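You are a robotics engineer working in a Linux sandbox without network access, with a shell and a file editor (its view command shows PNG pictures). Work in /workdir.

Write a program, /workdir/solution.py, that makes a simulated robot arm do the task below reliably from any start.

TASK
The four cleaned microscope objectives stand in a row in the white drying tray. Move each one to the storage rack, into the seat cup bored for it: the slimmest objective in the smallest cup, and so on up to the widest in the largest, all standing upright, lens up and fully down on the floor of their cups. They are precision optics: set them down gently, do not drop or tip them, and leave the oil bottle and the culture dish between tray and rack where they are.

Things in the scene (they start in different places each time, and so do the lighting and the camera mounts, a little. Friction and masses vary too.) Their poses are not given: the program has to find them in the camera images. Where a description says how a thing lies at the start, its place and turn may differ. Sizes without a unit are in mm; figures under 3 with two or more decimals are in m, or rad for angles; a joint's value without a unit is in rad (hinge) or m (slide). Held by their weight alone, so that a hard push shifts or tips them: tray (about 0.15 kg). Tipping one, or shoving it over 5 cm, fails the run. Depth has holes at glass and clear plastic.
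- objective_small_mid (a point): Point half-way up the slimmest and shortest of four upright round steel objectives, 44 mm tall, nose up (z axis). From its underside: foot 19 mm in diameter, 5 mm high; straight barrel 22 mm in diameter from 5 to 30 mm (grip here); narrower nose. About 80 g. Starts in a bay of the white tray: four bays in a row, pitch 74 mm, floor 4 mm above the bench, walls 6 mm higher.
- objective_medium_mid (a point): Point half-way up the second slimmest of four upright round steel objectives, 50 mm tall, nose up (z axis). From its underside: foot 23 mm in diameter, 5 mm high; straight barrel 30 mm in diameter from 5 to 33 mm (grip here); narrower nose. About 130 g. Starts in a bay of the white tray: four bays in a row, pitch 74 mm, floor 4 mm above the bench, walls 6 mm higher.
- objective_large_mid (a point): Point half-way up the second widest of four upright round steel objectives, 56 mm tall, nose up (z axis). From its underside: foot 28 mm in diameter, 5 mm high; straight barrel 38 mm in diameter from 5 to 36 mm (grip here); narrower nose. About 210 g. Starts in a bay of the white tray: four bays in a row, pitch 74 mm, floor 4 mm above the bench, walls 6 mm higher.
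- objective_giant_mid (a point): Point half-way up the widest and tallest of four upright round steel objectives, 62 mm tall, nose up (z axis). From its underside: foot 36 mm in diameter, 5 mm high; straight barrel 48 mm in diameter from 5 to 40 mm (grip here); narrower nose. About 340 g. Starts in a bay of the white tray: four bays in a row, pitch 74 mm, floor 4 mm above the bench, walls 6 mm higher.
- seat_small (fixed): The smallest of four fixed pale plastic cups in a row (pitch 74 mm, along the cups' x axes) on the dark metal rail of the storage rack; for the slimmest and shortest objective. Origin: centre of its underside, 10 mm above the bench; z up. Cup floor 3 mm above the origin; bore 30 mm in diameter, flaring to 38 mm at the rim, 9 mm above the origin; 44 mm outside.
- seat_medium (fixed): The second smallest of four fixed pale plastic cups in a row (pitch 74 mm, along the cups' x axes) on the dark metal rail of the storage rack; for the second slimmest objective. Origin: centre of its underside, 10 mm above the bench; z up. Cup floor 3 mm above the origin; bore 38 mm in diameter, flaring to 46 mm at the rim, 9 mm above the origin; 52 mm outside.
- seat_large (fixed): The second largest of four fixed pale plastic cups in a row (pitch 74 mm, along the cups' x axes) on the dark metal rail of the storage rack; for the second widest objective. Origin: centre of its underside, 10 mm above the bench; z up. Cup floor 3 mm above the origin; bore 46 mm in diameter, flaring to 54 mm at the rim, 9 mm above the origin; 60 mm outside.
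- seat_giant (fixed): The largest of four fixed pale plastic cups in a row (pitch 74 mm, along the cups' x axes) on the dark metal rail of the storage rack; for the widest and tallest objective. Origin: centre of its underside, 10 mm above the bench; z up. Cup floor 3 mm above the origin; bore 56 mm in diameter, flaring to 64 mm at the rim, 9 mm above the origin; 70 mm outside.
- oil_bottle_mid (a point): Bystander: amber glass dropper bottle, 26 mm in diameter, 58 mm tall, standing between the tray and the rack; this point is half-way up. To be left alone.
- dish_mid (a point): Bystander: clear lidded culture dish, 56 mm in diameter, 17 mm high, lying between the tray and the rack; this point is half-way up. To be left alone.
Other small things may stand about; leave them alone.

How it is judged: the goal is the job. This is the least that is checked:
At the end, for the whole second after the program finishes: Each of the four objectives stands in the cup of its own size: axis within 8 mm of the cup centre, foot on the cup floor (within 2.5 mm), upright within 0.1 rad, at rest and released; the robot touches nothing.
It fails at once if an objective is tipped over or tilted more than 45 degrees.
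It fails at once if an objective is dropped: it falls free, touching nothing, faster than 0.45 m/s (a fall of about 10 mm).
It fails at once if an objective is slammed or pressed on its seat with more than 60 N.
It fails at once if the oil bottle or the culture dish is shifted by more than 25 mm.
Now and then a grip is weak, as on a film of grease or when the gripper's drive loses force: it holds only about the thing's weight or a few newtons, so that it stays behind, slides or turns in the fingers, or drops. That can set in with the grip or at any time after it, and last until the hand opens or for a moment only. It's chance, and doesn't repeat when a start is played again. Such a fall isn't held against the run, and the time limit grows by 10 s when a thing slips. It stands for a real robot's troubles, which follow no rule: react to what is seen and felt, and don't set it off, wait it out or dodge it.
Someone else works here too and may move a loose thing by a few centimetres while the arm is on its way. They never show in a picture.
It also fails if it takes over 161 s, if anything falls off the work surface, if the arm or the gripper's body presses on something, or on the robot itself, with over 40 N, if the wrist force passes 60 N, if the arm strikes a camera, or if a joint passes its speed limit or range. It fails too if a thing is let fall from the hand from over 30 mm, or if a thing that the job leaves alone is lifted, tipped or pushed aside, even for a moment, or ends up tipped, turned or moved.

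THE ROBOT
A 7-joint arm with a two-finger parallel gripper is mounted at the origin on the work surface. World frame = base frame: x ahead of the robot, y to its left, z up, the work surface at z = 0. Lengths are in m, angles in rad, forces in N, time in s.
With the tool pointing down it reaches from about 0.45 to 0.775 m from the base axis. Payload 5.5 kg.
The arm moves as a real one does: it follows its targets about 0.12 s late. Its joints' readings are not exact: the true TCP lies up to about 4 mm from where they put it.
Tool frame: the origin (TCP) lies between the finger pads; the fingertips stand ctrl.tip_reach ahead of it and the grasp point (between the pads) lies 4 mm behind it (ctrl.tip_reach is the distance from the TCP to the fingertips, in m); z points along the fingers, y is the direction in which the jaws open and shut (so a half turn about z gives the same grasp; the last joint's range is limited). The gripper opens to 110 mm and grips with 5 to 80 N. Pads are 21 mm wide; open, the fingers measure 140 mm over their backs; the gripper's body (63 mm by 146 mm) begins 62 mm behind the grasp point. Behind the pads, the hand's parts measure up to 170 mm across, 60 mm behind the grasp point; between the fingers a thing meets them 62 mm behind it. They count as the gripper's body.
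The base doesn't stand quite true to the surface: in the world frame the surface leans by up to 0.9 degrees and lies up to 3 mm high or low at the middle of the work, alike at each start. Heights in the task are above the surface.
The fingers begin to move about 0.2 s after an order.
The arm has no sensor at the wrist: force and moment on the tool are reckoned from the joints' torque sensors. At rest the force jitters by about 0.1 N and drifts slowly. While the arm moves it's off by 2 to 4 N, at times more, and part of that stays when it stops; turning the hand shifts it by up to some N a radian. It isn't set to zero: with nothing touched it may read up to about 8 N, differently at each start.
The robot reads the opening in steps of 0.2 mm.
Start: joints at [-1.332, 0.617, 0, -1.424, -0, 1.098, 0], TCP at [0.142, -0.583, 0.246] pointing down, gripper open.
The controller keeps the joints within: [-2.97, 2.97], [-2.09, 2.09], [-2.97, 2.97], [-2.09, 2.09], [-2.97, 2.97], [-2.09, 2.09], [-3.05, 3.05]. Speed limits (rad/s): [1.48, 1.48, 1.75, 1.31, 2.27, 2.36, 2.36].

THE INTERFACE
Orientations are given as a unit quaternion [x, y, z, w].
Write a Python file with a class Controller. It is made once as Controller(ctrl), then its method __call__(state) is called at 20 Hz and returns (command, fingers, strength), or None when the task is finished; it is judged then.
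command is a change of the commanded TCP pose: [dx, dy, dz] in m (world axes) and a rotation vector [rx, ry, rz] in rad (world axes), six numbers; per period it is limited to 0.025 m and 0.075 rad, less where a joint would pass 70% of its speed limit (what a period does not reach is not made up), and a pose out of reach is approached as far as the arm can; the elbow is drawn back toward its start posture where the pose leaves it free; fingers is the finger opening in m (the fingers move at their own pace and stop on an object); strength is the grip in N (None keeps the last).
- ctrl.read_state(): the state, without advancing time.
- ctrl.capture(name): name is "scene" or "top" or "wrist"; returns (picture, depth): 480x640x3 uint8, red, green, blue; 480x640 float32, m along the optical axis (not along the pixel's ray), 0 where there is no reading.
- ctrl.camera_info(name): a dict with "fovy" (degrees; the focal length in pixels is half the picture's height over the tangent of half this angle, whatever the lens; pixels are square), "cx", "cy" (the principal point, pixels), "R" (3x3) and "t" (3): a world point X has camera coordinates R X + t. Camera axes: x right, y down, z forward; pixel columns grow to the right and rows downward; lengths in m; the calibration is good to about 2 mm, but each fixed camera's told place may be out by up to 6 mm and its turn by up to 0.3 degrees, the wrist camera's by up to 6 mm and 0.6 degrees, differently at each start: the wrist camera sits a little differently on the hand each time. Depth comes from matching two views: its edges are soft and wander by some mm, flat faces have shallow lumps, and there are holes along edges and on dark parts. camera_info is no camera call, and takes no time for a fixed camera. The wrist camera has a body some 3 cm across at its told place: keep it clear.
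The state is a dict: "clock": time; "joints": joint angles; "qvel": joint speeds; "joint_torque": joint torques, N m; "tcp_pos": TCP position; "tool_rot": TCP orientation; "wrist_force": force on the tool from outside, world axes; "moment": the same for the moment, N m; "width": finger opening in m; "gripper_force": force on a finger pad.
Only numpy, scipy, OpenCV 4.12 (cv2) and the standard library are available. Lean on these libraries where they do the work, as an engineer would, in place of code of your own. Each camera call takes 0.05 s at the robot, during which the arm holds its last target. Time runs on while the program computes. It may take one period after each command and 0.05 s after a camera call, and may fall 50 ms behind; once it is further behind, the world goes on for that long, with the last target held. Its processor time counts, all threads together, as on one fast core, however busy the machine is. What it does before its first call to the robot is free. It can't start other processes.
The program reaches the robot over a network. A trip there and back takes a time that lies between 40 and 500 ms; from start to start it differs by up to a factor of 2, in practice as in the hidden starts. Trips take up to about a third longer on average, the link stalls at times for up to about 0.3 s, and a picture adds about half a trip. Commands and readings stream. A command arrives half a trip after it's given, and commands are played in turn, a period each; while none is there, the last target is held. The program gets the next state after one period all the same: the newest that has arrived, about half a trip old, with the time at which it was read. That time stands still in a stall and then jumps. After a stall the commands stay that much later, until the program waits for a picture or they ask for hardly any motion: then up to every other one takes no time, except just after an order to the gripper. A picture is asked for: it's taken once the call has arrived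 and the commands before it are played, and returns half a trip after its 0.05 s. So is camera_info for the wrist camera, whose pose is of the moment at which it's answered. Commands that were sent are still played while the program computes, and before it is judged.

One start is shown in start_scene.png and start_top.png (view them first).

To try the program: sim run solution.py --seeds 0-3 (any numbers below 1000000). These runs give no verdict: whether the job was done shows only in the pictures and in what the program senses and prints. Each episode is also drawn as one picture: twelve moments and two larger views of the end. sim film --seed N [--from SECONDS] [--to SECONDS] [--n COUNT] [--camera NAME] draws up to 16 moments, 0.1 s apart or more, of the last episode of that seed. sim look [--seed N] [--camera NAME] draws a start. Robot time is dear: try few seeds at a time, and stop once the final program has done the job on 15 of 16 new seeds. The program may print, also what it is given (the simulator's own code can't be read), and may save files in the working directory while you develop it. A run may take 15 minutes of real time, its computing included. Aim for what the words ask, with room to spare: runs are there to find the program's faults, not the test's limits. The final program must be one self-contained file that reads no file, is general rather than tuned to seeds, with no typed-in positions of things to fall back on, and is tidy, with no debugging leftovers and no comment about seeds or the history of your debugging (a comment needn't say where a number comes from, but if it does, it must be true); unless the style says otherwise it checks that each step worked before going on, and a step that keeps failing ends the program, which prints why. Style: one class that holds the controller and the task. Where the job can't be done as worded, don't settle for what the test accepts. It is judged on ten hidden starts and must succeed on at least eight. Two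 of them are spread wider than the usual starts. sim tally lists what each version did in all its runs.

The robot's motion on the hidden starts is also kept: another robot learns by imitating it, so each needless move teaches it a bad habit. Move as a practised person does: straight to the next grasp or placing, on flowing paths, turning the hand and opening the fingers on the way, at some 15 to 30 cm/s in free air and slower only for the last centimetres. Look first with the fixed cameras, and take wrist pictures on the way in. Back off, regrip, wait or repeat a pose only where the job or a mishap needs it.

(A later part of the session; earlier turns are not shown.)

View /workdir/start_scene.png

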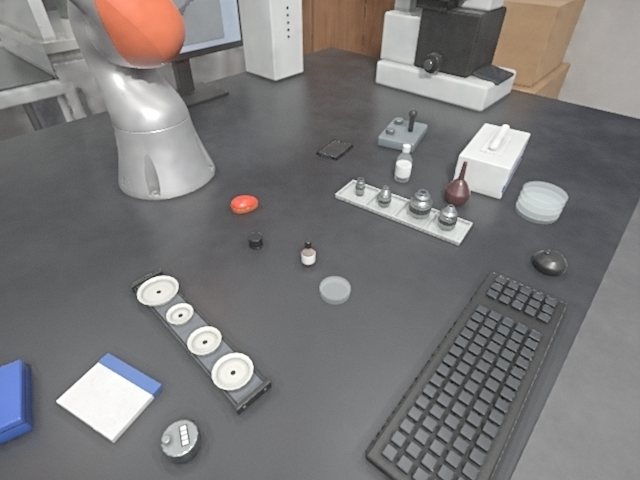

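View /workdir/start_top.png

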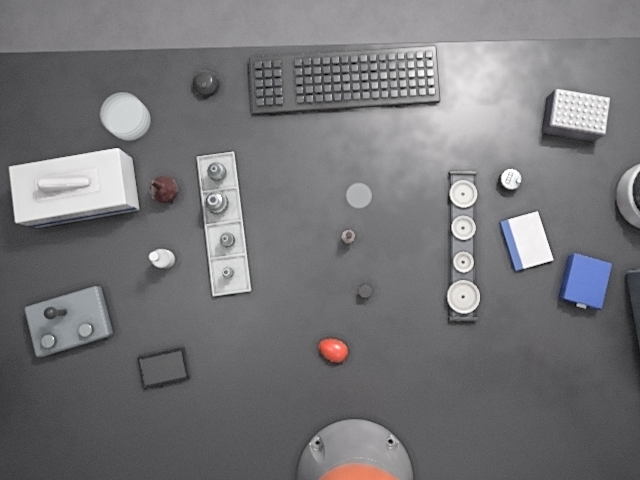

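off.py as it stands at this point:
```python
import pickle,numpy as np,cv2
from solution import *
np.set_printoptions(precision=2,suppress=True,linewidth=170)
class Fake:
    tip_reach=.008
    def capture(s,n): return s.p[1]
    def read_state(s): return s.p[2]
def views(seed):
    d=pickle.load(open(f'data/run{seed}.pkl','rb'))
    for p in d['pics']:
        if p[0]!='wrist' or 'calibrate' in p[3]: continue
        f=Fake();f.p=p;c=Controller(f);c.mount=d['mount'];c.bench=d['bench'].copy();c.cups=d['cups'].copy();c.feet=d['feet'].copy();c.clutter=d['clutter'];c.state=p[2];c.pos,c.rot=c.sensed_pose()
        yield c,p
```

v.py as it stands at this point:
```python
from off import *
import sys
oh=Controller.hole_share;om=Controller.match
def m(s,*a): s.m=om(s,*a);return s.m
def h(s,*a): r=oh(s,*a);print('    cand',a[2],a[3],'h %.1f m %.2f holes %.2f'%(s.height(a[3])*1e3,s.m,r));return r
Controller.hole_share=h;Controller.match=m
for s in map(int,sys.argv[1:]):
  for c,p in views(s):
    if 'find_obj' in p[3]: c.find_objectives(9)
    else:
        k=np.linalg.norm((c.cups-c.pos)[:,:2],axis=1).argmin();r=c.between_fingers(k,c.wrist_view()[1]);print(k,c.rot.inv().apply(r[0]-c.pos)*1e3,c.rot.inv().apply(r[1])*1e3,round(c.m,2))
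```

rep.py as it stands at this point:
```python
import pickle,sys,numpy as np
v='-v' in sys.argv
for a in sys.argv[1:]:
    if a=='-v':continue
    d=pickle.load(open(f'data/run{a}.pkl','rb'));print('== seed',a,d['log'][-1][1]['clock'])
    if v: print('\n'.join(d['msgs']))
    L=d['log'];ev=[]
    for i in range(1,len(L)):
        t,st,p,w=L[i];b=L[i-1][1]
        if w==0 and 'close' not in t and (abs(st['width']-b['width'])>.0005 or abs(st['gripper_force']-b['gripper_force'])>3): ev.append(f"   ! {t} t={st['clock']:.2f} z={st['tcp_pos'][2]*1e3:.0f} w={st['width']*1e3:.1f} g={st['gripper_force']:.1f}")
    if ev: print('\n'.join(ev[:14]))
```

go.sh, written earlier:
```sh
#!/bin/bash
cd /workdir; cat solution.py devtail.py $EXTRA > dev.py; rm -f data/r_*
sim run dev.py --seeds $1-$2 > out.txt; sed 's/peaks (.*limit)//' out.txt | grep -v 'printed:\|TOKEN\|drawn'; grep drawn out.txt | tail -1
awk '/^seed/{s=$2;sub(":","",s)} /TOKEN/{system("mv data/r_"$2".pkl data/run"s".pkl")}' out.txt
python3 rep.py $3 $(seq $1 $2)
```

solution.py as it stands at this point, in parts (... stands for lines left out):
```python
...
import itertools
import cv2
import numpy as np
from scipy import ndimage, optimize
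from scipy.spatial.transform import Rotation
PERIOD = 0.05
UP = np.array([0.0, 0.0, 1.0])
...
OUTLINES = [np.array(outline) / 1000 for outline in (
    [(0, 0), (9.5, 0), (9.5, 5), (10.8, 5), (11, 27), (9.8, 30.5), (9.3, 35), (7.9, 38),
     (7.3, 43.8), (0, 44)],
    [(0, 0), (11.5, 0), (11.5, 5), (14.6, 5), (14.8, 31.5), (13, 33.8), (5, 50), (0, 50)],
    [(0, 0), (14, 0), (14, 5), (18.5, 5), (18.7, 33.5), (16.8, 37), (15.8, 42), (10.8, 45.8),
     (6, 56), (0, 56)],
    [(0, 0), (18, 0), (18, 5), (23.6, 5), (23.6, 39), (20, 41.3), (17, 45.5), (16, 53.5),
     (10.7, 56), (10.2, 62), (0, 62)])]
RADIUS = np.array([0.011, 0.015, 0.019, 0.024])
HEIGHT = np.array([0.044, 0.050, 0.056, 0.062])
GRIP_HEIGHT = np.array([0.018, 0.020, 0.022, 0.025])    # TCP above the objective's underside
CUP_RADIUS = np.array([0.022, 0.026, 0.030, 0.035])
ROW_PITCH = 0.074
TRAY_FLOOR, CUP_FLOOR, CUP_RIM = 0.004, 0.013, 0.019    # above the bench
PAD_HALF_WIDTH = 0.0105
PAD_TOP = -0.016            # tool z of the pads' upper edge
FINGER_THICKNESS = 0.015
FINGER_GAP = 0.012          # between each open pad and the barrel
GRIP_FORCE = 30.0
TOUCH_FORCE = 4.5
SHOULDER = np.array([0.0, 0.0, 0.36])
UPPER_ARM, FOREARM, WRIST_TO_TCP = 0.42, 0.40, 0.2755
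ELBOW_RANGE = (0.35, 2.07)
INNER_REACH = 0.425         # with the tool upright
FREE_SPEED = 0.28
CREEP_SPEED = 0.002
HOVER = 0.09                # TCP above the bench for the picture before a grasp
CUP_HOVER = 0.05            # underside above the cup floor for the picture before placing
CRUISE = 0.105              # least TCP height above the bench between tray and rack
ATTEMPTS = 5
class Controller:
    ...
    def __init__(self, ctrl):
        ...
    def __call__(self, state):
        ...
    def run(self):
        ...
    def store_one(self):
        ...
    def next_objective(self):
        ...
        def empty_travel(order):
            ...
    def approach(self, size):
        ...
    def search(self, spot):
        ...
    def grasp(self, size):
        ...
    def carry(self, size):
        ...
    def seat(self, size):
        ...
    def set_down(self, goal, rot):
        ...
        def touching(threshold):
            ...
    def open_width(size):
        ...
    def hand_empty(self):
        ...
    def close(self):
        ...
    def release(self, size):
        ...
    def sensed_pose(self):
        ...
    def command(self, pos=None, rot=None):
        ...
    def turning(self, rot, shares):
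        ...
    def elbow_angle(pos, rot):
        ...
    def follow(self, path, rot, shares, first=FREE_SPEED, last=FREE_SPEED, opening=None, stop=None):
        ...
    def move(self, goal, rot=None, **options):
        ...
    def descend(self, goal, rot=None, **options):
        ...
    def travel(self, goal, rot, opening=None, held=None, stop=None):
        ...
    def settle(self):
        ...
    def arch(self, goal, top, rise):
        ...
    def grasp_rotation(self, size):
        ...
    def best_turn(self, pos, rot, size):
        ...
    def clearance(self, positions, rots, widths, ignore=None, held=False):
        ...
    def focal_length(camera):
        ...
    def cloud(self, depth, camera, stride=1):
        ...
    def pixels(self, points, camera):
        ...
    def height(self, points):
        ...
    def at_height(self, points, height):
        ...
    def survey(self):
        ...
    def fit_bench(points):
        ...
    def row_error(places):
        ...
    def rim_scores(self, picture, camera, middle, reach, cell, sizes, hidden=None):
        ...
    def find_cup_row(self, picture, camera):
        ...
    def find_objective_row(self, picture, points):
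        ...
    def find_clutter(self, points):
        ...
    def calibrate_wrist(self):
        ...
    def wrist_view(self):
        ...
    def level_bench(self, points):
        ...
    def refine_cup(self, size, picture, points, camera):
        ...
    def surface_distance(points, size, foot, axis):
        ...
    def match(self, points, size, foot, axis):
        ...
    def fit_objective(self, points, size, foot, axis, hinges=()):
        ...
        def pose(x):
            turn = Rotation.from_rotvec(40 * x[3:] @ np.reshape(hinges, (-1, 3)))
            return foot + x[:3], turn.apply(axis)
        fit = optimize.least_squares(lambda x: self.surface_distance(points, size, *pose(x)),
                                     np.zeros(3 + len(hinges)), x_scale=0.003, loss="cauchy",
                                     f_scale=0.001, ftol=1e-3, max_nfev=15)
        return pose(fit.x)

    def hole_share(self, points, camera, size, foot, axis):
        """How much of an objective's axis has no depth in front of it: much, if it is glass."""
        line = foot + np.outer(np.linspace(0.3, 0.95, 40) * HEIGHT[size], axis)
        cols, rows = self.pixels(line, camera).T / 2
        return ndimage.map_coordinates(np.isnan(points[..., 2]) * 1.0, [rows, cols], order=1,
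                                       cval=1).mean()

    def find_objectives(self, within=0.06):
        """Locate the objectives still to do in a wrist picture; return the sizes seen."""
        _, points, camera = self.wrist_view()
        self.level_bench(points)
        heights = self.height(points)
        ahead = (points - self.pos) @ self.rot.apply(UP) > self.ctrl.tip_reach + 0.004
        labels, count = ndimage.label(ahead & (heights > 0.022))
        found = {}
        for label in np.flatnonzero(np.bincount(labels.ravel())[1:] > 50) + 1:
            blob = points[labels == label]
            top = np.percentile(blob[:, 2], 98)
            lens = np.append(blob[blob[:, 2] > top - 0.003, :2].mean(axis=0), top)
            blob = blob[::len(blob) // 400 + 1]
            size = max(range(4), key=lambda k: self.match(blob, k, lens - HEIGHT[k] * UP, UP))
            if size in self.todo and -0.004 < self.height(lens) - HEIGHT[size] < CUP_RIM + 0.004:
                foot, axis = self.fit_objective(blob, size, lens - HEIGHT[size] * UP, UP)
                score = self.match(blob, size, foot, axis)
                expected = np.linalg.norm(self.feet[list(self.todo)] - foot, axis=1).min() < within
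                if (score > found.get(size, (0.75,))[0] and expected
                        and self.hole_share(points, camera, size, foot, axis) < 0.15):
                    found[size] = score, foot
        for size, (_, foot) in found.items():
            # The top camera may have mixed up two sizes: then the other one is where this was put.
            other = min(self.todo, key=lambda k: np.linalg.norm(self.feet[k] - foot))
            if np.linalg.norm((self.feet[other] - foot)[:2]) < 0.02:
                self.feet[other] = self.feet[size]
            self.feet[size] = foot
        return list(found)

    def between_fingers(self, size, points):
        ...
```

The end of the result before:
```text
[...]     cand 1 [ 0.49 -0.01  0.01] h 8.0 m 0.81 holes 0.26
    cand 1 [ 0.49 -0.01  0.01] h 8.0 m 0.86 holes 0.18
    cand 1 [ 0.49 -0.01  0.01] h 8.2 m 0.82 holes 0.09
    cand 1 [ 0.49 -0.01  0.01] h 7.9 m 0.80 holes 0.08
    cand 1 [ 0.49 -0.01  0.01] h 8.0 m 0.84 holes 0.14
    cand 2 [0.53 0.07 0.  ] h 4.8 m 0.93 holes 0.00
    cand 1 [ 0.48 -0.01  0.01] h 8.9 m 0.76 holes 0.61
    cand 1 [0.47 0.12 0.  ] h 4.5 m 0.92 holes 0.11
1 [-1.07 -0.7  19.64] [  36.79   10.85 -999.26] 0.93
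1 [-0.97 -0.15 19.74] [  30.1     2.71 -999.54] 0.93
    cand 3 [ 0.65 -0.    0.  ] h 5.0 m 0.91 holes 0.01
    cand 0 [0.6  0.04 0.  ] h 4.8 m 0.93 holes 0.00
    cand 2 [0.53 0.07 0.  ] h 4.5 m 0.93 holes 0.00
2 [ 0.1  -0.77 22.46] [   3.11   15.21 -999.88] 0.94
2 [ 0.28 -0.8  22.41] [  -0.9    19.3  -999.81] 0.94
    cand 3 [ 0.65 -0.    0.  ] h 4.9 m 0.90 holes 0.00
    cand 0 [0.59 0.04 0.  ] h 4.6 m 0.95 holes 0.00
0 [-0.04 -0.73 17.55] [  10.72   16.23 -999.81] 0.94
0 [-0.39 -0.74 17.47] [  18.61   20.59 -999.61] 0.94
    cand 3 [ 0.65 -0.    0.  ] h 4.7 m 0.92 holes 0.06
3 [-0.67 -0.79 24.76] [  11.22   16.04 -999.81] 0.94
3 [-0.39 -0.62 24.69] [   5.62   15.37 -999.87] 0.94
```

```bash
cd /workdir; python3 - <<'E'
s=open('solution.py').read()
a=s.index("    def hole_share");b=s.index("        for size, (_, foot) in found.items():")
s=s[:a]+'''    def is_bystander(self, picture, camera, blob):
        """Whether these points are of a thing that was there from the start, or amber, not steel."""
        outline = cv2.convexHull(self.pixels(blob, camera).astype(np.int32))
        inside = cv2.fillConvexPoly(np.zeros(picture.shape[:2], np.uint8), outline, 1) > 0
        red, green, _ = (picture[inside] / np.median(picture[::8, ::8], axis=(0, 1))).T
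        nearest = np.linalg.norm((self.clutter - blob.mean(axis=0))[:, :2], axis=1).min(initial=1)
        return np.mean(red > 1.08 * green + 0.03) > 0.1 or nearest < 0.01

    def recognise(self, blob):
        """The best explanation of some points as an objective: score, size, foot."""
        top = np.percentile(blob[:, 2], 95)
        lens = np.append(blob[blob[:, 2] > top - 0.003, :2].mean(axis=0), top)
        options = [(0, None, None)]
        for size in range(4):
            if -0.004 < self.height(lens) - HEIGHT[size] < CUP_RIM:
                foot, axis = self.fit_objective(blob, size, lens - HEIGHT[size] * UP, UP)
                in_tray = abs(self.height(foot) - TRAY_FLOOR) < 0.002
                options.append((self.match(blob, size, foot, axis) + 0.03 * in_tray, size, foot))
        return max(options, key=lambda option: option[0])

    def find_objectives(self, within=0.08):
        """Locate the objectives still to do in a wrist picture; return the sizes seen."""
        picture, points, camera = self.wrist_view()
        self.level_bench(points)
        ahead = (points - self.pos) @ self.rot.apply(UP) > self.ctrl.tip_reach + 0.004
        labels, _ = ndimage.label(ahead & (self.height(points) > 0.022))
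        expected = self.feet[list(self.todo), :2]
        found = {}
        for label in np.flatnonzero(np.bincount(labels.ravel())[1:] > 50) + 1:
            blob = points[labels == label]
            blob = blob[::len(blob) // 400 + 1]
            if (np.linalg.norm(expected - blob[:, :2].mean(axis=0), axis=1).min() < within
                    and not self.is_bystander(picture, camera, blob)):
                score, size, foot = self.recognise(blob)
                if size in self.todo and score > found.get(size, (0.85,))[0]:
                    found[size] = score, foot
'''+s[b:]
open('solution.py','w').write(s)
E
cat > v.py <<'E'
from off import *
import sys
ob=Controller.is_bystander
def b(s,picture,camera,blob):
    outline = cv2.convexHull(s.pixels(blob, camera).astype(np.int32))
    inside = cv2.fillConvexPoly(np.zeros(picture.shape[:2], np.uint8), outline, 1) > 0
    red, green, _ = (picture[inside] / np.median(picture[::8, ::8], axis=(0, 1))).T
    r=s.recognise(blob)
    print('   ',blob.mean(0),len(blob),'amber %.2f'%np.mean(red > 1.08 * green + 0.03),ob(s,picture,camera,blob),'%.2f'%r[0],r[1],r[1] is not None and '%.1f'%(s.height(r[2])*1e3));return True
Controller.is_bystander=b
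for s in map(int,sys.argv[1:]):
  for c,p in views(s):
    if 'find_obj' in p[3]: print(s,p[2]['clock']);c.find_objectives(9)
E
python3 v.py 0 1 2;  ./go.sh 3 10
```

```text
0 4.6167
    [0.46 0.24 0.05] 387 amber 0.00 False 0.95 2 4.9
    [0.39 0.21 0.04] 295 amber 0.00 False 0.97 1 4.4
0 12.5
    [0.58 0.27 0.02] 58 amber 0.00 False 0.00 None False
    [0.53 0.25 0.04] 333 amber 0.00 False 0.95 0 4.5
    [0.47 0.38 0.03] 289 amber 0.00 True 0.57 0 17.6
    [0.47 0.24 0.04] 330 amber 0.00 False 0.96 2 4.3
0 20.2833
    [0.6  0.39 0.04] 393 amber 1.00 True 0.48 2 3.5
    [0.61 0.27 0.05] 384 amber 0.00 False 0.93 3 4.5
    [0.54 0.25 0.04] 330 amber 0.00 False 0.97 0 4.2
    [0.48 0.38 0.03] 257 amber 0.00 True 0.54 0 17.6
0 28.4167
    [0.61 0.39 0.04] 348 amber 0.98 True 0.61 3 0.2
    [0.62 0.27 0.05] 332 amber 0.00 False 0.95 3 4.1
1 3.3583
    [ 0.6  -0.06  0.04] 362 amber 0.00 False 0.66 2 4.3
    [ 0.57 -0.11  0.05] 317 amber 0.00 False 0.96 2 4.0
    [ 0.49 -0.02  0.02] 77 amber 0.34 True 0.00 None False
    [ 0.49 -0.01  0.05] 176 amber 0.06 True 0.75 0 13.7
    [ 0.51 -0.16  0.04] 339 amber 0.00 False 0.97 0 4.4
1 11.2917
    [ 0.67 -0.01  0.04] 366 amber 0.00 False 0.97 1 4.1
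    [ 0.63 -0.05  0.05] 336 amber 0.00 False 0.96 3 4.3
    [ 0.57 -0.1   0.04] 294 amber 0.00 False 0.94 2 3.7
1 18.8833
    [ 0.66 -0.01  0.04] 232 amber 0.00 False 0.77 0 1.8
    [ 0.57 -0.1   0.05] 333 amber 0.00 False 0.97 2 4.1
    [ 0.5  -0.02  0.02] 63 amber 0.26 True 0.00 None False
    [ 0.49 -0.01  0.05] 162 amber 0.04 True 0.85 0 13.6
1 26.075
    [ 0.49 -0.01  0.05] 168 amber 0.00 True 0.90 0 14.0
1 29.8
    [ 0.66 -0.01  0.02] 59 amber 0.00 False 0.00 None False
    [ 0.49 -0.01  0.05] 165 amber 0.00 True 0.93 0 14.0
1 33.075
    [ 0.49 -0.01  0.06] 170 amber 0.01 True 0.90 0 14.1
1 36.3583
    [ 0.66 -0.01  0.02] 57 amber 0.00 False 0.00 None False
    [ 0.49 -0.01  0.05] 166 amber 0.00 True 0.91 0 13.9
1 39.6333
    [ 0.49 -0.01  0.06] 171 amber 0.00 True 0.91 0 14.1
2 4.4167
    [0.53 0.08 0.05] 392 amber 0.00 False 0.96 2 4.8
    [ 0.48 -0.    0.02] 79 amber 0.30 True 0.00 None False
    [ 0.48 -0.01  0.05] 245 amber 0.02 True 0.87 0 15.0
    [0.48 0.12 0.04] 302 amber 0.00 False 0.95 1 4.5
    [ 0.39 -0.01  0.02] 373 amber 0.00 False 0.00 None False
2 11.5083
    [0.65 0.01 0.05] 388 amber 0.00 False 0.94 3 5.0
    [0.6  0.04 0.04] 385 amber 0.00 False 0.96 0 4.8
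    [0.54 0.08 0.05] 323 amber 0.00 False 0.96 2 4.6
2 18.4083
    [ 0.66 -0.    0.06] 394 amber 0.00 False 0.93 3 4.9
    [0.6  0.03 0.04] 338 amber 0.00 False 0.98 0 4.6
2 25.7583
    [ 0.66 -0.01  0.05] 330 amber 0.00 False 0.95 3 4.7
seed 3: ran (33.34 s, 0.26 s of it while the program computed)
  : {'wrist_N': 18.21, 'joint_speed': 0.52}
    All four objectives stand in their cups.
seed 4: ran (41.36 s, 0.26 s of it while the program computed)
  : {'wrist_N': 12.3, 'joint_speed': 0.53}
    All four objectives stand in their cups.
seed 5: ran (34.5 s, 0.21 s of it while the program computed)
  : {'wrist_N': 57.94, 'joint_speed': 0.51}
    All four objectives stand in their cups.
seed 6: ran (43.38 s, 0.26 s of it while the program computed)
  : {'wrist_N': 14.19, 'joint_speed': 0.52}
    Objective 0: slipped out of the fingers.
    All four objectives stand in their cups.
seed 7: ran (41.49 s, 0.17 s of it while the program computed)
  : {'wrist_N': 19.93, 'joint_speed': 0.41}
    Objective 0: slipped out of the fingers.
    Objective 2: slipped out of the fingers.
    All four objectives stand in their cups.
seed 8: ran (40.09 s, 0.25 s of it while the program computed)
  : {'wrist_N': 19.75, 'joint_speed': 0.42}
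    All four objectives stand in their cups.
seed 9: ran (33.87 s, 0.18 s of it while the program computed)
  : {'wrist_N': 13.82, 'joint_speed': 0.53}
    All four objectives stand in their cups.
seed 10: ran (42.48 s, 0.17 s of it while the program computed)
  : {'wrist_N': 13.07, 'joint_speed': 0.45}
    Objective 2: slipped out of the fingers.
    All four objectives stand in their cups.
8 run
seed 10 drawn, picture: /workdir/pics/film_28_10.png
== seed 3 31.9667
== seed 4 39.9667
   ! carry/travel/follow t=6.33 z=20 w=29.6 g=25.9
== seed 5 33.125
   ! seat/set_down/set_down/descend/follow t=31.27 z=77 w=21.7 g=11.2
   ! seat/set_down/set_down/descend/follow t=31.32 z=75 w=21.7 g=7.9
   ! seat/set_down/set_down/descend/follow t=31.37 z=71 w=21.4 g=30.0
== seed 6 41.9833
   ! carry/travel/follow t=15.11 z=19 w=21.7 g=12.6
   ! carry/travel/follow t=15.16 z=19 w=21.9 g=3.9
   ! carry/travel/follow t=15.70 z=48 w=15.5 g=0.4
   ! carry/travel/follow t=15.75 z=59 w=9.5 g=0.0
   ! carry/travel/settle t=15.81 z=72 w=2.8 g=0.0
   ! carry/travel/settle t=15.86 z=82 w=1.0 g=0.0
   ! carry/travel/settle t=15.90 z=89 w=0.5 g=0.0
== seed 7 40.1
   ! carry/travel/follow t=4.99 z=23 w=21.5 g=22.4
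   ! carry/travel/follow t=5.04 z=23 w=21.9 g=6.5
   ! carry/travel/follow t=5.40 z=47 w=18.2 g=1.4
   ! carry/travel/follow t=5.45 z=57 w=14.4 g=4.9
   ! carry/travel/settle t=5.51 z=69 w=5.3 g=0.0
   ! carry/travel/settle t=5.56 z=77 w=1.8 g=0.0
   ! carry/travel/settle t=5.60 z=84 w=0.8 g=0.0
   ! carry/travel/follow t=23.73 z=27 w=37.7 g=15.8
   ! carry/travel/follow t=24.12 z=53 w=33.4 g=4.1
   ! carry/travel/follow t=24.18 z=63 w=18.9 g=15.7
   ! carry/travel/follow t=24.23 z=73 w=8.2 g=0.0
   ! carry/travel/settle t=24.27 z=81 w=2.8 g=0.0
   ! carry/travel/settle t=24.32 z=87 w=1.0 g=0.0
   ! carry/travel/settle t=24.38 z=92 w=0.5 g=0.0
== seed 8 38.6917
== seed 9 32.475
== seed 10 41.1167
   ! carry/travel/follow t=14.54 z=22 w=29.6 g=26.7
   ! carry/travel/follow t=14.59 z=22 w=29.6 g=21.1
   ! carry/travel/follow t=24.19 z=24 w=37.6 g=24.8
   ! carry/travel/follow t=24.24 z=24 w=37.7 g=16.8
   ! carry/travel/follow t=24.59 z=45 w=37.1 g=15.9
   ! carry/travel/follow t=24.64 z=55 w=27.6 g=3.1
   ! carry/travel/follow t=24.68 z=65 w=13.2 g=16.7
   ! carry/travel/settle t=24.75 z=78 w=3.3 g=0.0
   ! carry/travel/settle t=24.79 z=85 w=1.3 g=0.0
   ! carry/travel/settle t=24.85 z=93 w=0.5 g=0.0
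```

```bash
cd /workdir; python3 rep.py -v 4 5 7 8 | grep -v '!'; cat > tr.py <<'E'
import pickle,sys,numpy as np
np.set_printoptions(precision=1,suppress=True)
a=sys.argv[1:]
for s,t0,t1 in zip(a[::3],a[1::3],a[2::3]):
  print('--',s)
  for t,st,p,w in pickle.load(open(f'data/run{s}.pkl','rb'))['log']:
    if float(t0)<=st['clock']<=float(t1): print(t[-18:],'%.2f'%st['clock'],'%.1f %.1f'%(p[2]*1e3,st['tcp_pos'][2]*1e3),st['wrist_force'],'w%.1f g%.1f'%(st['width']*1e3,st['gripper_force']))
E
python3 tr.py 5 31.1 32.5 6 14.8 15.8 7 23.4 24.2 10 14.3 14.9 10 23.9 24.6 4 6.1 6.6
```

View /workdir/pics/film_28_8.png

```text
== seed 4 39.9667
4.98 find 3:[ 7.3  2.7 -3.8] 1:[ 6.3  3.3 -4.3] 0:[ 5.   1.1 -7.5] m 0.92 yaw -0.02
8.78   cup 1 [ 6.5 -3.  -3.7] 0.40 h 13.1
8.78   between 1 tool [-0.6 -0.6 20.1] tilt mrad [18.7 14.9] cup [-6.   2.4 53.6] m 0.94
12.18   touch dz -3.4
12.68   between 1 tool [-0.6 -0.8 17.3] tilt mrad [19.1 27.1] cup [-0.  -0.2 -0.6] m 0.94
15.07 find 2:[ 6.8  3.  -3.9] m 0.63 yaw -0.19
18.80   cup 2 [-0.5 -1.   0.3] 0.34 h 13.0
18.80   between 2 tool [-0.1 -0.5 22.1] tilt mrad [-8.4 12.8] cup [ 0.4  0.6 49.5] m 0.94
20.65   touch dz -0.5
21.15   between 2 tool [-0.5 -0.4 22.1] tilt mrad [ 6.5 15.8] cup [ 0.4 -0.  -0.5] m 0.95
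23.74 find 3:[ 0.  -1.8  0. ] m 0.93 yaw -0.12
27.39   cup 3 [ 0.  -0.5 -0.8] 0.33 h 13.0
27.39   between 3 tool [ 0.1 -0.5 25.3] tilt mrad [-4.6 11.4] cup [-0.3  0.1 50.5] m 0.94
29.03   touch dz -0.2
29.53   between 3 tool [ 0.1 -0.3 25.2] tilt mrad [-3.7 14.2] cup [ 0.   0.1 -0.1] m 0.94
32.29 find 0:[-1.2  1.5  3.3] m 0.72 yaw 0.09
36.99   cup 0 [-0.   1.5  1.2] 0.35 h 13.0
36.99   between 0 tool [-0.3 -0.1 18.3] tilt mrad [4.9 7.4] cup [ 0.2 -1.5 48.5] m 0.95
38.73   touch dz -0.2
39.27   between 0 tool [ 0.  -0.8 18.1] tilt mrad [-4.5 34.8] cup [-0.3 -0.8 -0. ] m 0.95
== seed 5 33.125
3.32 find 2:[ 1.8 -0.3 -0.7] 1:[ 2.9 -9.2 -1.2] m 0.75 yaw -0.57
6.70   cup 1 [ 2. -1. -1.] 0.38 h 13.1
6.70   between 1 tool [-1.3 -0.  20. ] tilt mrad [52.3 -0.3] cup [-1.1  0.8 51. ] m 0.93
8.46   touch dz -0.3
8.95   between 1 tool [-1.  -0.5 20.1] tilt mrad [42.2 19.5] cup [-0.3 -0.4 -0.3] m 0.94
11.31 find 0:[ 2.5 -0.3 -0.1] 3:[ 3.5 -6.5 -0.4] m 0.93 yaw -0.22
14.82   cup 3 [-0.5 -0.5 -0.1] 0.34 h 13.1
14.82   between 3 tool [-0.1 -0.5 25.3] tilt mrad [ 4.2 10.1] cup [ 0.5 -0.1 49.7] m 0.94
16.51   touch dz -0.2
17.09   between 3 tool [ 0.1 -0.7 25.2] tilt mrad [-1.5 17.9] cup [-0.2 -0.1 -0.1] m 0.94
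19.40 find 2:[ 0.2 -0.9 -0.3] m 0.65 yaw -0.13
22.72   cup 2 [0.5 0.5 0.4] 0.35 h 13.1
22.72   between 2 tool [ 0.4 -0.6 22.2] tilt mrad [-6.9 20.5] cup [-1.  -1.2 49.3] m 0.94
24.57   touch dz -0.5
25.05   between 2 tool [ 0.2 -0.5 22.3] tilt mrad [-5.4 17.3] cup [ 0.2  0.2 -0.5] m 0.94
27.21 find 0:[-1.3 -1.  -0.3] m 0.69 yaw -0.10
31.07   cup 0 [-1.   1.  -0.7] 0.34 h 13.2
31.07   between 0 tool [-0.4 -0.7 17.8] tilt mrad [13.5 19.9] cup [ 1.2 -1.9 51. ] m 0.95
31.97   touch dz 2.1
32.48   between 0 tool [-0.7 -0.  19.7] tilt mrad [17.6  5.7] cup [0.4 0.7 0.3] m 0.94
== seed 7 40.1
3.70 find 2:[ 2.4  0.9 -0.9] 0:[-1.  -2.3 -0.4] m 0.59 yaw -0.33
6.75 find 2:[-0.2  0.   0.1] 0:[ 0.5  8.3 -0.2] m 0.57 yaw -0.33
10.21   cup 0 [ 2.5  3.  -0.4] 0.38 h 13.5
10.21   between 0 tool [-0.8  0.3 17.5] tilt mrad [ 7.6 -2.9] cup [-1.7 -2.8 51. ] m 0.95
11.37   touch dz 0.8
12.41   between 0 tool [-0.7  0.3 17.5] tilt mrad [6.9 3.2] cup [-0.1  0.   0.8] m 0.95
14.62 find 3:[-1.  -2.4 -0.4] m 0.92 yaw -0.13
18.22   cup 3 [ 0.5 -2.  -0.2] 0.36 h 13.4
18.22   between 3 tool [-0.3 -0.4 24.7] tilt mrad [-2.7 16.9] cup [-0.3  1.5 50.5] m 0.94
19.37   touch dz 0.8
19.89   between 3 tool [-0.5 -0.1 24.6] tilt mrad [ 0.5 10.1] cup [0.2 0.3 0.9] m 0.94
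22.42 find 1:[ 3.  -0.4 -1.3] 2:[-0.3 -1.5 -0.1] m 0.64 yaw -0.12
25.55 find 1:[-0.2 -0.   0.2] 2:[ 0.9 14.2 -0. ] m 0.64 yaw -0.12
29.23   cup 2 [-0.5  0.   0.1] 0.36 h 13.4
29.23   between 2 tool [-0.5  0.3 21.7] tilt mrad [-7.2 -1. ] cup [ 0.9  0.3 50.1] m 0.94
30.57   touch dz 0.5
31.14   between 2 tool [-0.2  0.1 21.6] tilt mrad [-15.3   7.3] cup [-0.2 -0.3  0.6] m 0.93
33.77 find 1:[-1.2 -1.4  0.3] m 0.76 yaw -0.02
37.58   cup 1 [ 0.5 -2.   0. ] 0.38 h 13.6
37.58   between 1 tool [-0.9 -0.2 19.5] tilt mrad [16.7 14.8] cup [ 0.3  1.8 50.4] m 0.93
38.94   touch dz 0.5
39.45   between 1 tool [-1.  -0.2 19.4] tilt mrad [22.1 13.7] cup [ 0.1 -0.   0.7] m 0.94
== seed 8 38.6917
4.78 find 2:[-0.1  3.3  0.9] 0:[-5.9  3.4  1. ] m 0.74 yaw 0.62
8.32   cup 0 [0.  0.5 1. ] 0.37 h 13.2
8.32   between 0 tool [-0.1 -0.4 18. ] tilt mrad [ 3.9 15.5] cup [ 0.1 -0.8 49. ] m 0.94
9.77   touch dz 0.3
10.26   between 0 tool [-0.7 -0.5 18.1] tilt mrad [23.  28.2] cup [ 0.6 -0.1  0.2] m 0.94
13.20 find 3:[1.6 5.9 1.1] 2:[0.8 0.1 0. ] m 0.63 yaw 0.48
16.99   cup 2 [-0.5  1.   0.2] 0.36 h 13.1
16.99   between 2 tool [ 0.7 -0.5 22.3] tilt mrad [-17.1  14.5] cup [-0.2 -1.5 49.5] m 0.94
18.79   touch dz -0.2
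19.50   between 2 tool [ 0.3 -0.1 22.2] tilt mrad [-6.2 11.4] cup [ 0.4  0.4 -0.1] m 0.94
22.60 find 1:[1.3 3.  1.2] 3:[ 1.2 -0.4 -0.1] m 0.93 yaw 1.20
26.79   cup 3 [-0.5  1.   0.2] 0.35 h 13.1
26.79   between 3 tool [ 0.2 -0.3 25.1] tilt mrad [-11.9  10.3] cup [ 0.2 -1.3 49.5] m 0.94
28.34   touch dz -0.0
28.82   between 3 tool [ 0.  -0.3 25.3] tilt mrad [-1.1 16.6] cup [ 0.2  0.  -0.2] m 0.94
31.88 find 1:[ 0.2 -0.3 -0.3] m 0.77 yaw 0.13
35.91   cup 1 [ 0.5 -1.5 -0.2] 0.40 h 13.2
35.91   between 1 tool [-0.7 -0.1 20. ] tilt mrad [29.  12.2] cup [ 0.1  1.5 50.3] m 0.94
37.56   touch dz -0.1
38.04   between 1 tool [-0.7  0.  19.8] tilt mrad [27.2 10.2] cup [ 0.   0.1 -0. ] m 0.93
-- 5
own/descend/follow 31.12 75.1 77.8 [ 0.6 -6.  -2.8] w21.4 g30.0
own/descend/follow 31.16 70.1 77.8 [ 0.6 -5.9 -2.7] w21.4 g30.0
own/descend/follow 31.22 62.8 77.7 [ 0.4 -6.1 -2.1] w21.4 g30.0
own/descend/follow 31.27 54.7 77.1 [-0.1 -6.8 -0.7] w21.7 g11.2
own/descend/follow 31.32 47.6 75.1 [-0.2 -6.6  1.2] w21.7 g7.9
own/descend/follow 31.37 42.1 71.2 [ 0.1 -5.9 -0. ] w21.4 g30.0
own/descend/follow 31.43 38.0 64.3 [-0.6 -5.6 -1.3] w21.4 g30.0
own/descend/follow 31.47 34.9 58.6 [-0.1 -6.3 -3.7] w21.4 g30.0
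own/descend/follow 31.51 32.6 53.2 [-0.9 -6.7 -2.8] w21.4 g30.0
own/descend/follow 31.57 30.9 46.5 [-1.6 -7.4 -0.9] w21.4 g30.0
own/descend/follow 31.62 29.6 41.7 [-1.8 -7.  -2.5] w21.4 g30.0
own/descend/follow 31.67 28.8 37.8 [-1.1 -6.1 -2.7] w21.4 g30.0
own/descend/follow 31.73 28.3 34.5 [-1.2 -6.6 -2.5] w21.4 g30.0
own/descend/follow 31.77 28.1 32.3 [-1.4 -6.5 -1.8] w21.4 g30.0
own/descend/follow 31.82 27.9 30.7 [-0.9 -6.9 -0.6] w21.4 g30.0
own/descend/follow 31.88 27.9 29.6 [-1.1 -6.5 -1.4] w21.4 g30.0
/set_down/set_down 31.93 29.0 29.0 [-6.9 -8.9 40.6] w21.4 g30.0
seat/release 31.97 29.0 28.9 [-7.9 -8.7 49. ] w21.4 g30.1
seat/release 32.02 29.0 28.8 [-10.5 -11.4  61.8] w21.4 g30.1
seat/release 32.07 29.0 28.8 [ -9.  -10.1  47.9] w21.4 g30.1
seat/release 32.12 29.0 29.0 [-4.3 -7.9 22.8] w21.4 g30.0
seat/release 32.17 29.0 29.1 [-2.8 -7.7 14.2] w21.4 g30.0
seat/release 32.23 29.0 29.1 [-2.  -7.5 11.8] w21.4 g30.0
seat/release 32.27 29.0 29.1 [-1.5 -7.1 -0.4] w24.4 g0.0
follow 32.33 29.1 29.0 [-1.2 -7.2 -0.1] w38.2 g0.0
-- 6
grasp/close 14.85 18.6 18.6 [-7.   2.5  3. ] w34.4 g0.0
grasp/close 14.91 18.6 18.6 [-7.4  2.9  2.1] w21.4 g30.0
arry/travel/follow 14.96 18.8 18.6 [-7.   2.7  2.3] w21.4 g30.0
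arry/travel/follow 15.01 19.3 18.6 [-6.8  2.7  2.3] w21.4 g30.0
arry/travel/follow 15.06 20.5 18.6 [-6.8  2.6  2.3] w21.4 g30.0
arry/travel/follow 15.11 22.9 18.6 [-6.9  2.7  2.4] w21.7 g12.6
arry/travel/follow 15.16 27.0 18.6 [-6.7  2.7  2.7] w21.9 g3.9
arry/travel/follow 15.20 33.4 18.6 [-6.7  2.7  2.7] w21.9 g3.3
arry/travel/follow 15.25 41.7 18.6 [-6.8  2.5  2.7] w21.9 g3.2
arry/travel/follow 15.31 52.9 18.7 [-6.6  2.3  2.5] w21.9 g3.2
arry/travel/follow 15.36 65.6 18.8 [-6.5  2.7  2.4] w21.9 g3.2
arry/travel/follow 15.41 77.0 19.4 [-5.8  3.2  1.5] w21.9 g3.2
arry/travel/follow 15.45 86.5 20.3 [-5.8  3.1  0.5] w21.9 g3.2
arry/travel/follow 15.51 93.9 22.9 [-6.4  3.2 -0.4] w21.9 g3.2
arry/travel/follow 15.56 99.3 26.6 [-6.3  3.6 -1.2] w21.9 g3.2
arry/travel/follow 15.60 103.0 31.2 [-6.3  3.6 -2.8] w21.7 g3.2
arry/travel/follow 15.66 105.6 40.1 [-7.3  5.9 -0.5] w21.4 g3.1
arry/travel/follow 15.70 106.9 48.3 [-4.1  7.2 -1.3] w15.5 g0.4
arry/travel/follow 15.75 107.5 59.4 [-6.   7.4 -1.2] w9.5 g0.0
-- 7
grasp/close 23.42 27.1 27.1 [-0.9 -1.9 -0.2] w60.5 g0.0
grasp/close 23.48 27.1 27.1 [-1.1 -2.1 -0.3] w44.9 g0.0
grasp/close 23.52 27.1 27.1 [-1.2 -1.8 -0.1] w37.6 g30.0
arry/travel/follow 23.57 27.2 27.1 [-1.2 -1.9  0.1] w37.6 g30.0
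arry/travel/follow 23.62 27.7 27.1 [-1.1 -1.6 -0.2] w37.6 g30.0
arry/travel/follow 23.67 28.9 27.1 [-1.1 -1.8  0. ] w37.6 g30.0
arry/travel/follow 23.73 31.4 27.1 [-0.8 -2.1 -0.2] w37.7 g15.8
arry/travel/follow 23.77 35.5 27.2 [-0.6 -2.2 -2.1] w37.7 g14.1
arry/travel/follow 23.82 41.6 27.5 [-0.6 -2.1 -3. ] w37.7 g13.9
arry/travel/follow 23.88 50.2 28.3 [-0.5 -2.6 -3.8] w37.7 g13.9
arry/travel/follow 23.93 60.9 30.0 [-1.  -2.  -5.1] w37.7 g13.9
arry/travel/follow 23.97 72.4 32.3 [-1.7 -2.1 -6. ] w37.7 g13.9
arry/travel/follow 24.02 81.5 36.6 [-3.4 -4.1 -6.5] w37.6 g13.8
arry/travel/follow 24.07 88.2 42.9 [-2.2 -4.1 -5.1] w37.6 g13.8
arry/travel/follow 24.12 93.0 52.9 [ 0.2 -4.4 -2.9] w33.4 g4.1
arry/travel/follow 24.18 96.3 63.1 [ 0.1 -6.3 13.6] w18.9 g15.7
-- 10
grasp/close 14.34 21.6 21.6 [2.3 4.9 4.5] w31.1 g0.0
grasp/close 14.39 21.6 21.6 [2.2 5.  4.6] w29.6 g30.0
arry/travel/follow 14.44 21.8 21.6 [2.1 5.  4.5] w29.6 g30.0
arry/travel/follow 14.49 22.3 21.6 [2.1 5.  4.6] w29.6 g30.0
arry/travel/follow 14.54 23.5 21.6 [1.8 4.4 6.1] w29.6 g26.7
arry/travel/follow 14.59 26.0 21.7 [2.  4.7 3.8] w29.6 g21.1
arry/travel/follow 14.64 30.1 21.8 [2.  5.2 2.6] w29.6 g20.5
arry/travel/follow 14.69 36.4 22.4 [1.7 5.7 2.3] w29.6 g20.4
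arry/travel/follow 14.74 44.9 23.6 [1.1 5.9 1.1] w29.6 g20.4
arry/travel/follow 14.80 56.2 26.4 [ 1.9  6.4 -1. ] w29.6 g20.4
arry/travel/follow 14.85 68.6 30.5 [ 2.6  5.  -1.8] w29.6 g20.4
arry/travel/follow 14.88 79.5 34.3 [ 2.5  4.4 -1.4] w29.6 g20.4
-- 10
grasp/close 23.94 23.9 23.9 [3.  5.2 3.5] w55.1 g0.0
grasp/close 23.99 23.9 23.9 [2.9 5.1 3.6] w39.1 g0.0
grasp/close 24.04 23.9 23.9 [2.7 5.  3.4] w37.6 g30.0
arry/travel/follow 24.09 24.0 23.9 [2.8 5.  3.2] w37.6 g30.0
arry/travel/follow 24.14 24.5 23.8 [2.7 4.9 3.3] w37.6 g30.0
arry/travel/follow 24.19 25.7 23.9 [2.5 4.5 4.4] w37.6 g24.8
arry/travel/follow 24.24 28.2 23.9 [2.8 4.7 3. ] w37.7 g16.8
arry/travel/follow 24.29 32.3 24.1 [3.  4.6 1.6] w37.7 g16.0
arry/travel/follow 24.34 38.6 24.6 [2.5 4.8 1.6] w37.7 g15.9
arry/travel/follow 24.39 47.1 25.8 [2.4 4.8 1.5] w37.7 g15.9
arry/travel/follow 24.44 58.3 28.0 [3.3 5.2 0.8] w37.7 g15.9
arry/travel/follow 24.49 70.6 31.8 [ 3.   5.  -0.6] w37.6 g15.9
arry/travel/follow 24.54 81.2 37.4 [ 2.2  5.5 -1.2] w37.6 g15.9
arry/travel/follow 24.59 89.5 45.3 [ 2.7  5.1 -0.9] w37.1 g15.9
-- 4
grasp/close 6.13 19.9 19.9 [-1.6 -0.5 -0.4] w29.6 g30.0
arry/travel/follow 6.18 20.0 19.9 [-1.5 -0.8 -0.2] w29.6 g30.0
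arry/travel/follow 6.23 20.6 19.9 [-1.6 -0.8 -0.3] w29.6 g30.0
arry/travel/follow 6.28 21.8 19.9 [-1.9 -1.6  0.9] w29.6 g30.0
arry/travel/follow 6.33 24.2 20.0 [-1.6 -1.2 -0.7] w29.6 g25.9
arry/travel/follow 6.38 28.4 20.1 [-1.6 -1.4 -2.5] w29.6 g25.4
arry/travel/follow 6.43 34.7 20.5 [-1.8 -1.5 -3.2] w29.6 g25.4
arry/travel/follow 6.48 43.1 21.6 [-1.3 -1.  -4.4] w29.6 g25.4
arry/travel/follow 6.53 54.3 23.7 [-1.5 -0.8 -4.2] w29.6 g25.4
arry/travel/follow 6.58 66.9 26.5 [-1.8 -0.4 -4.5] w29.6 g25.4
```

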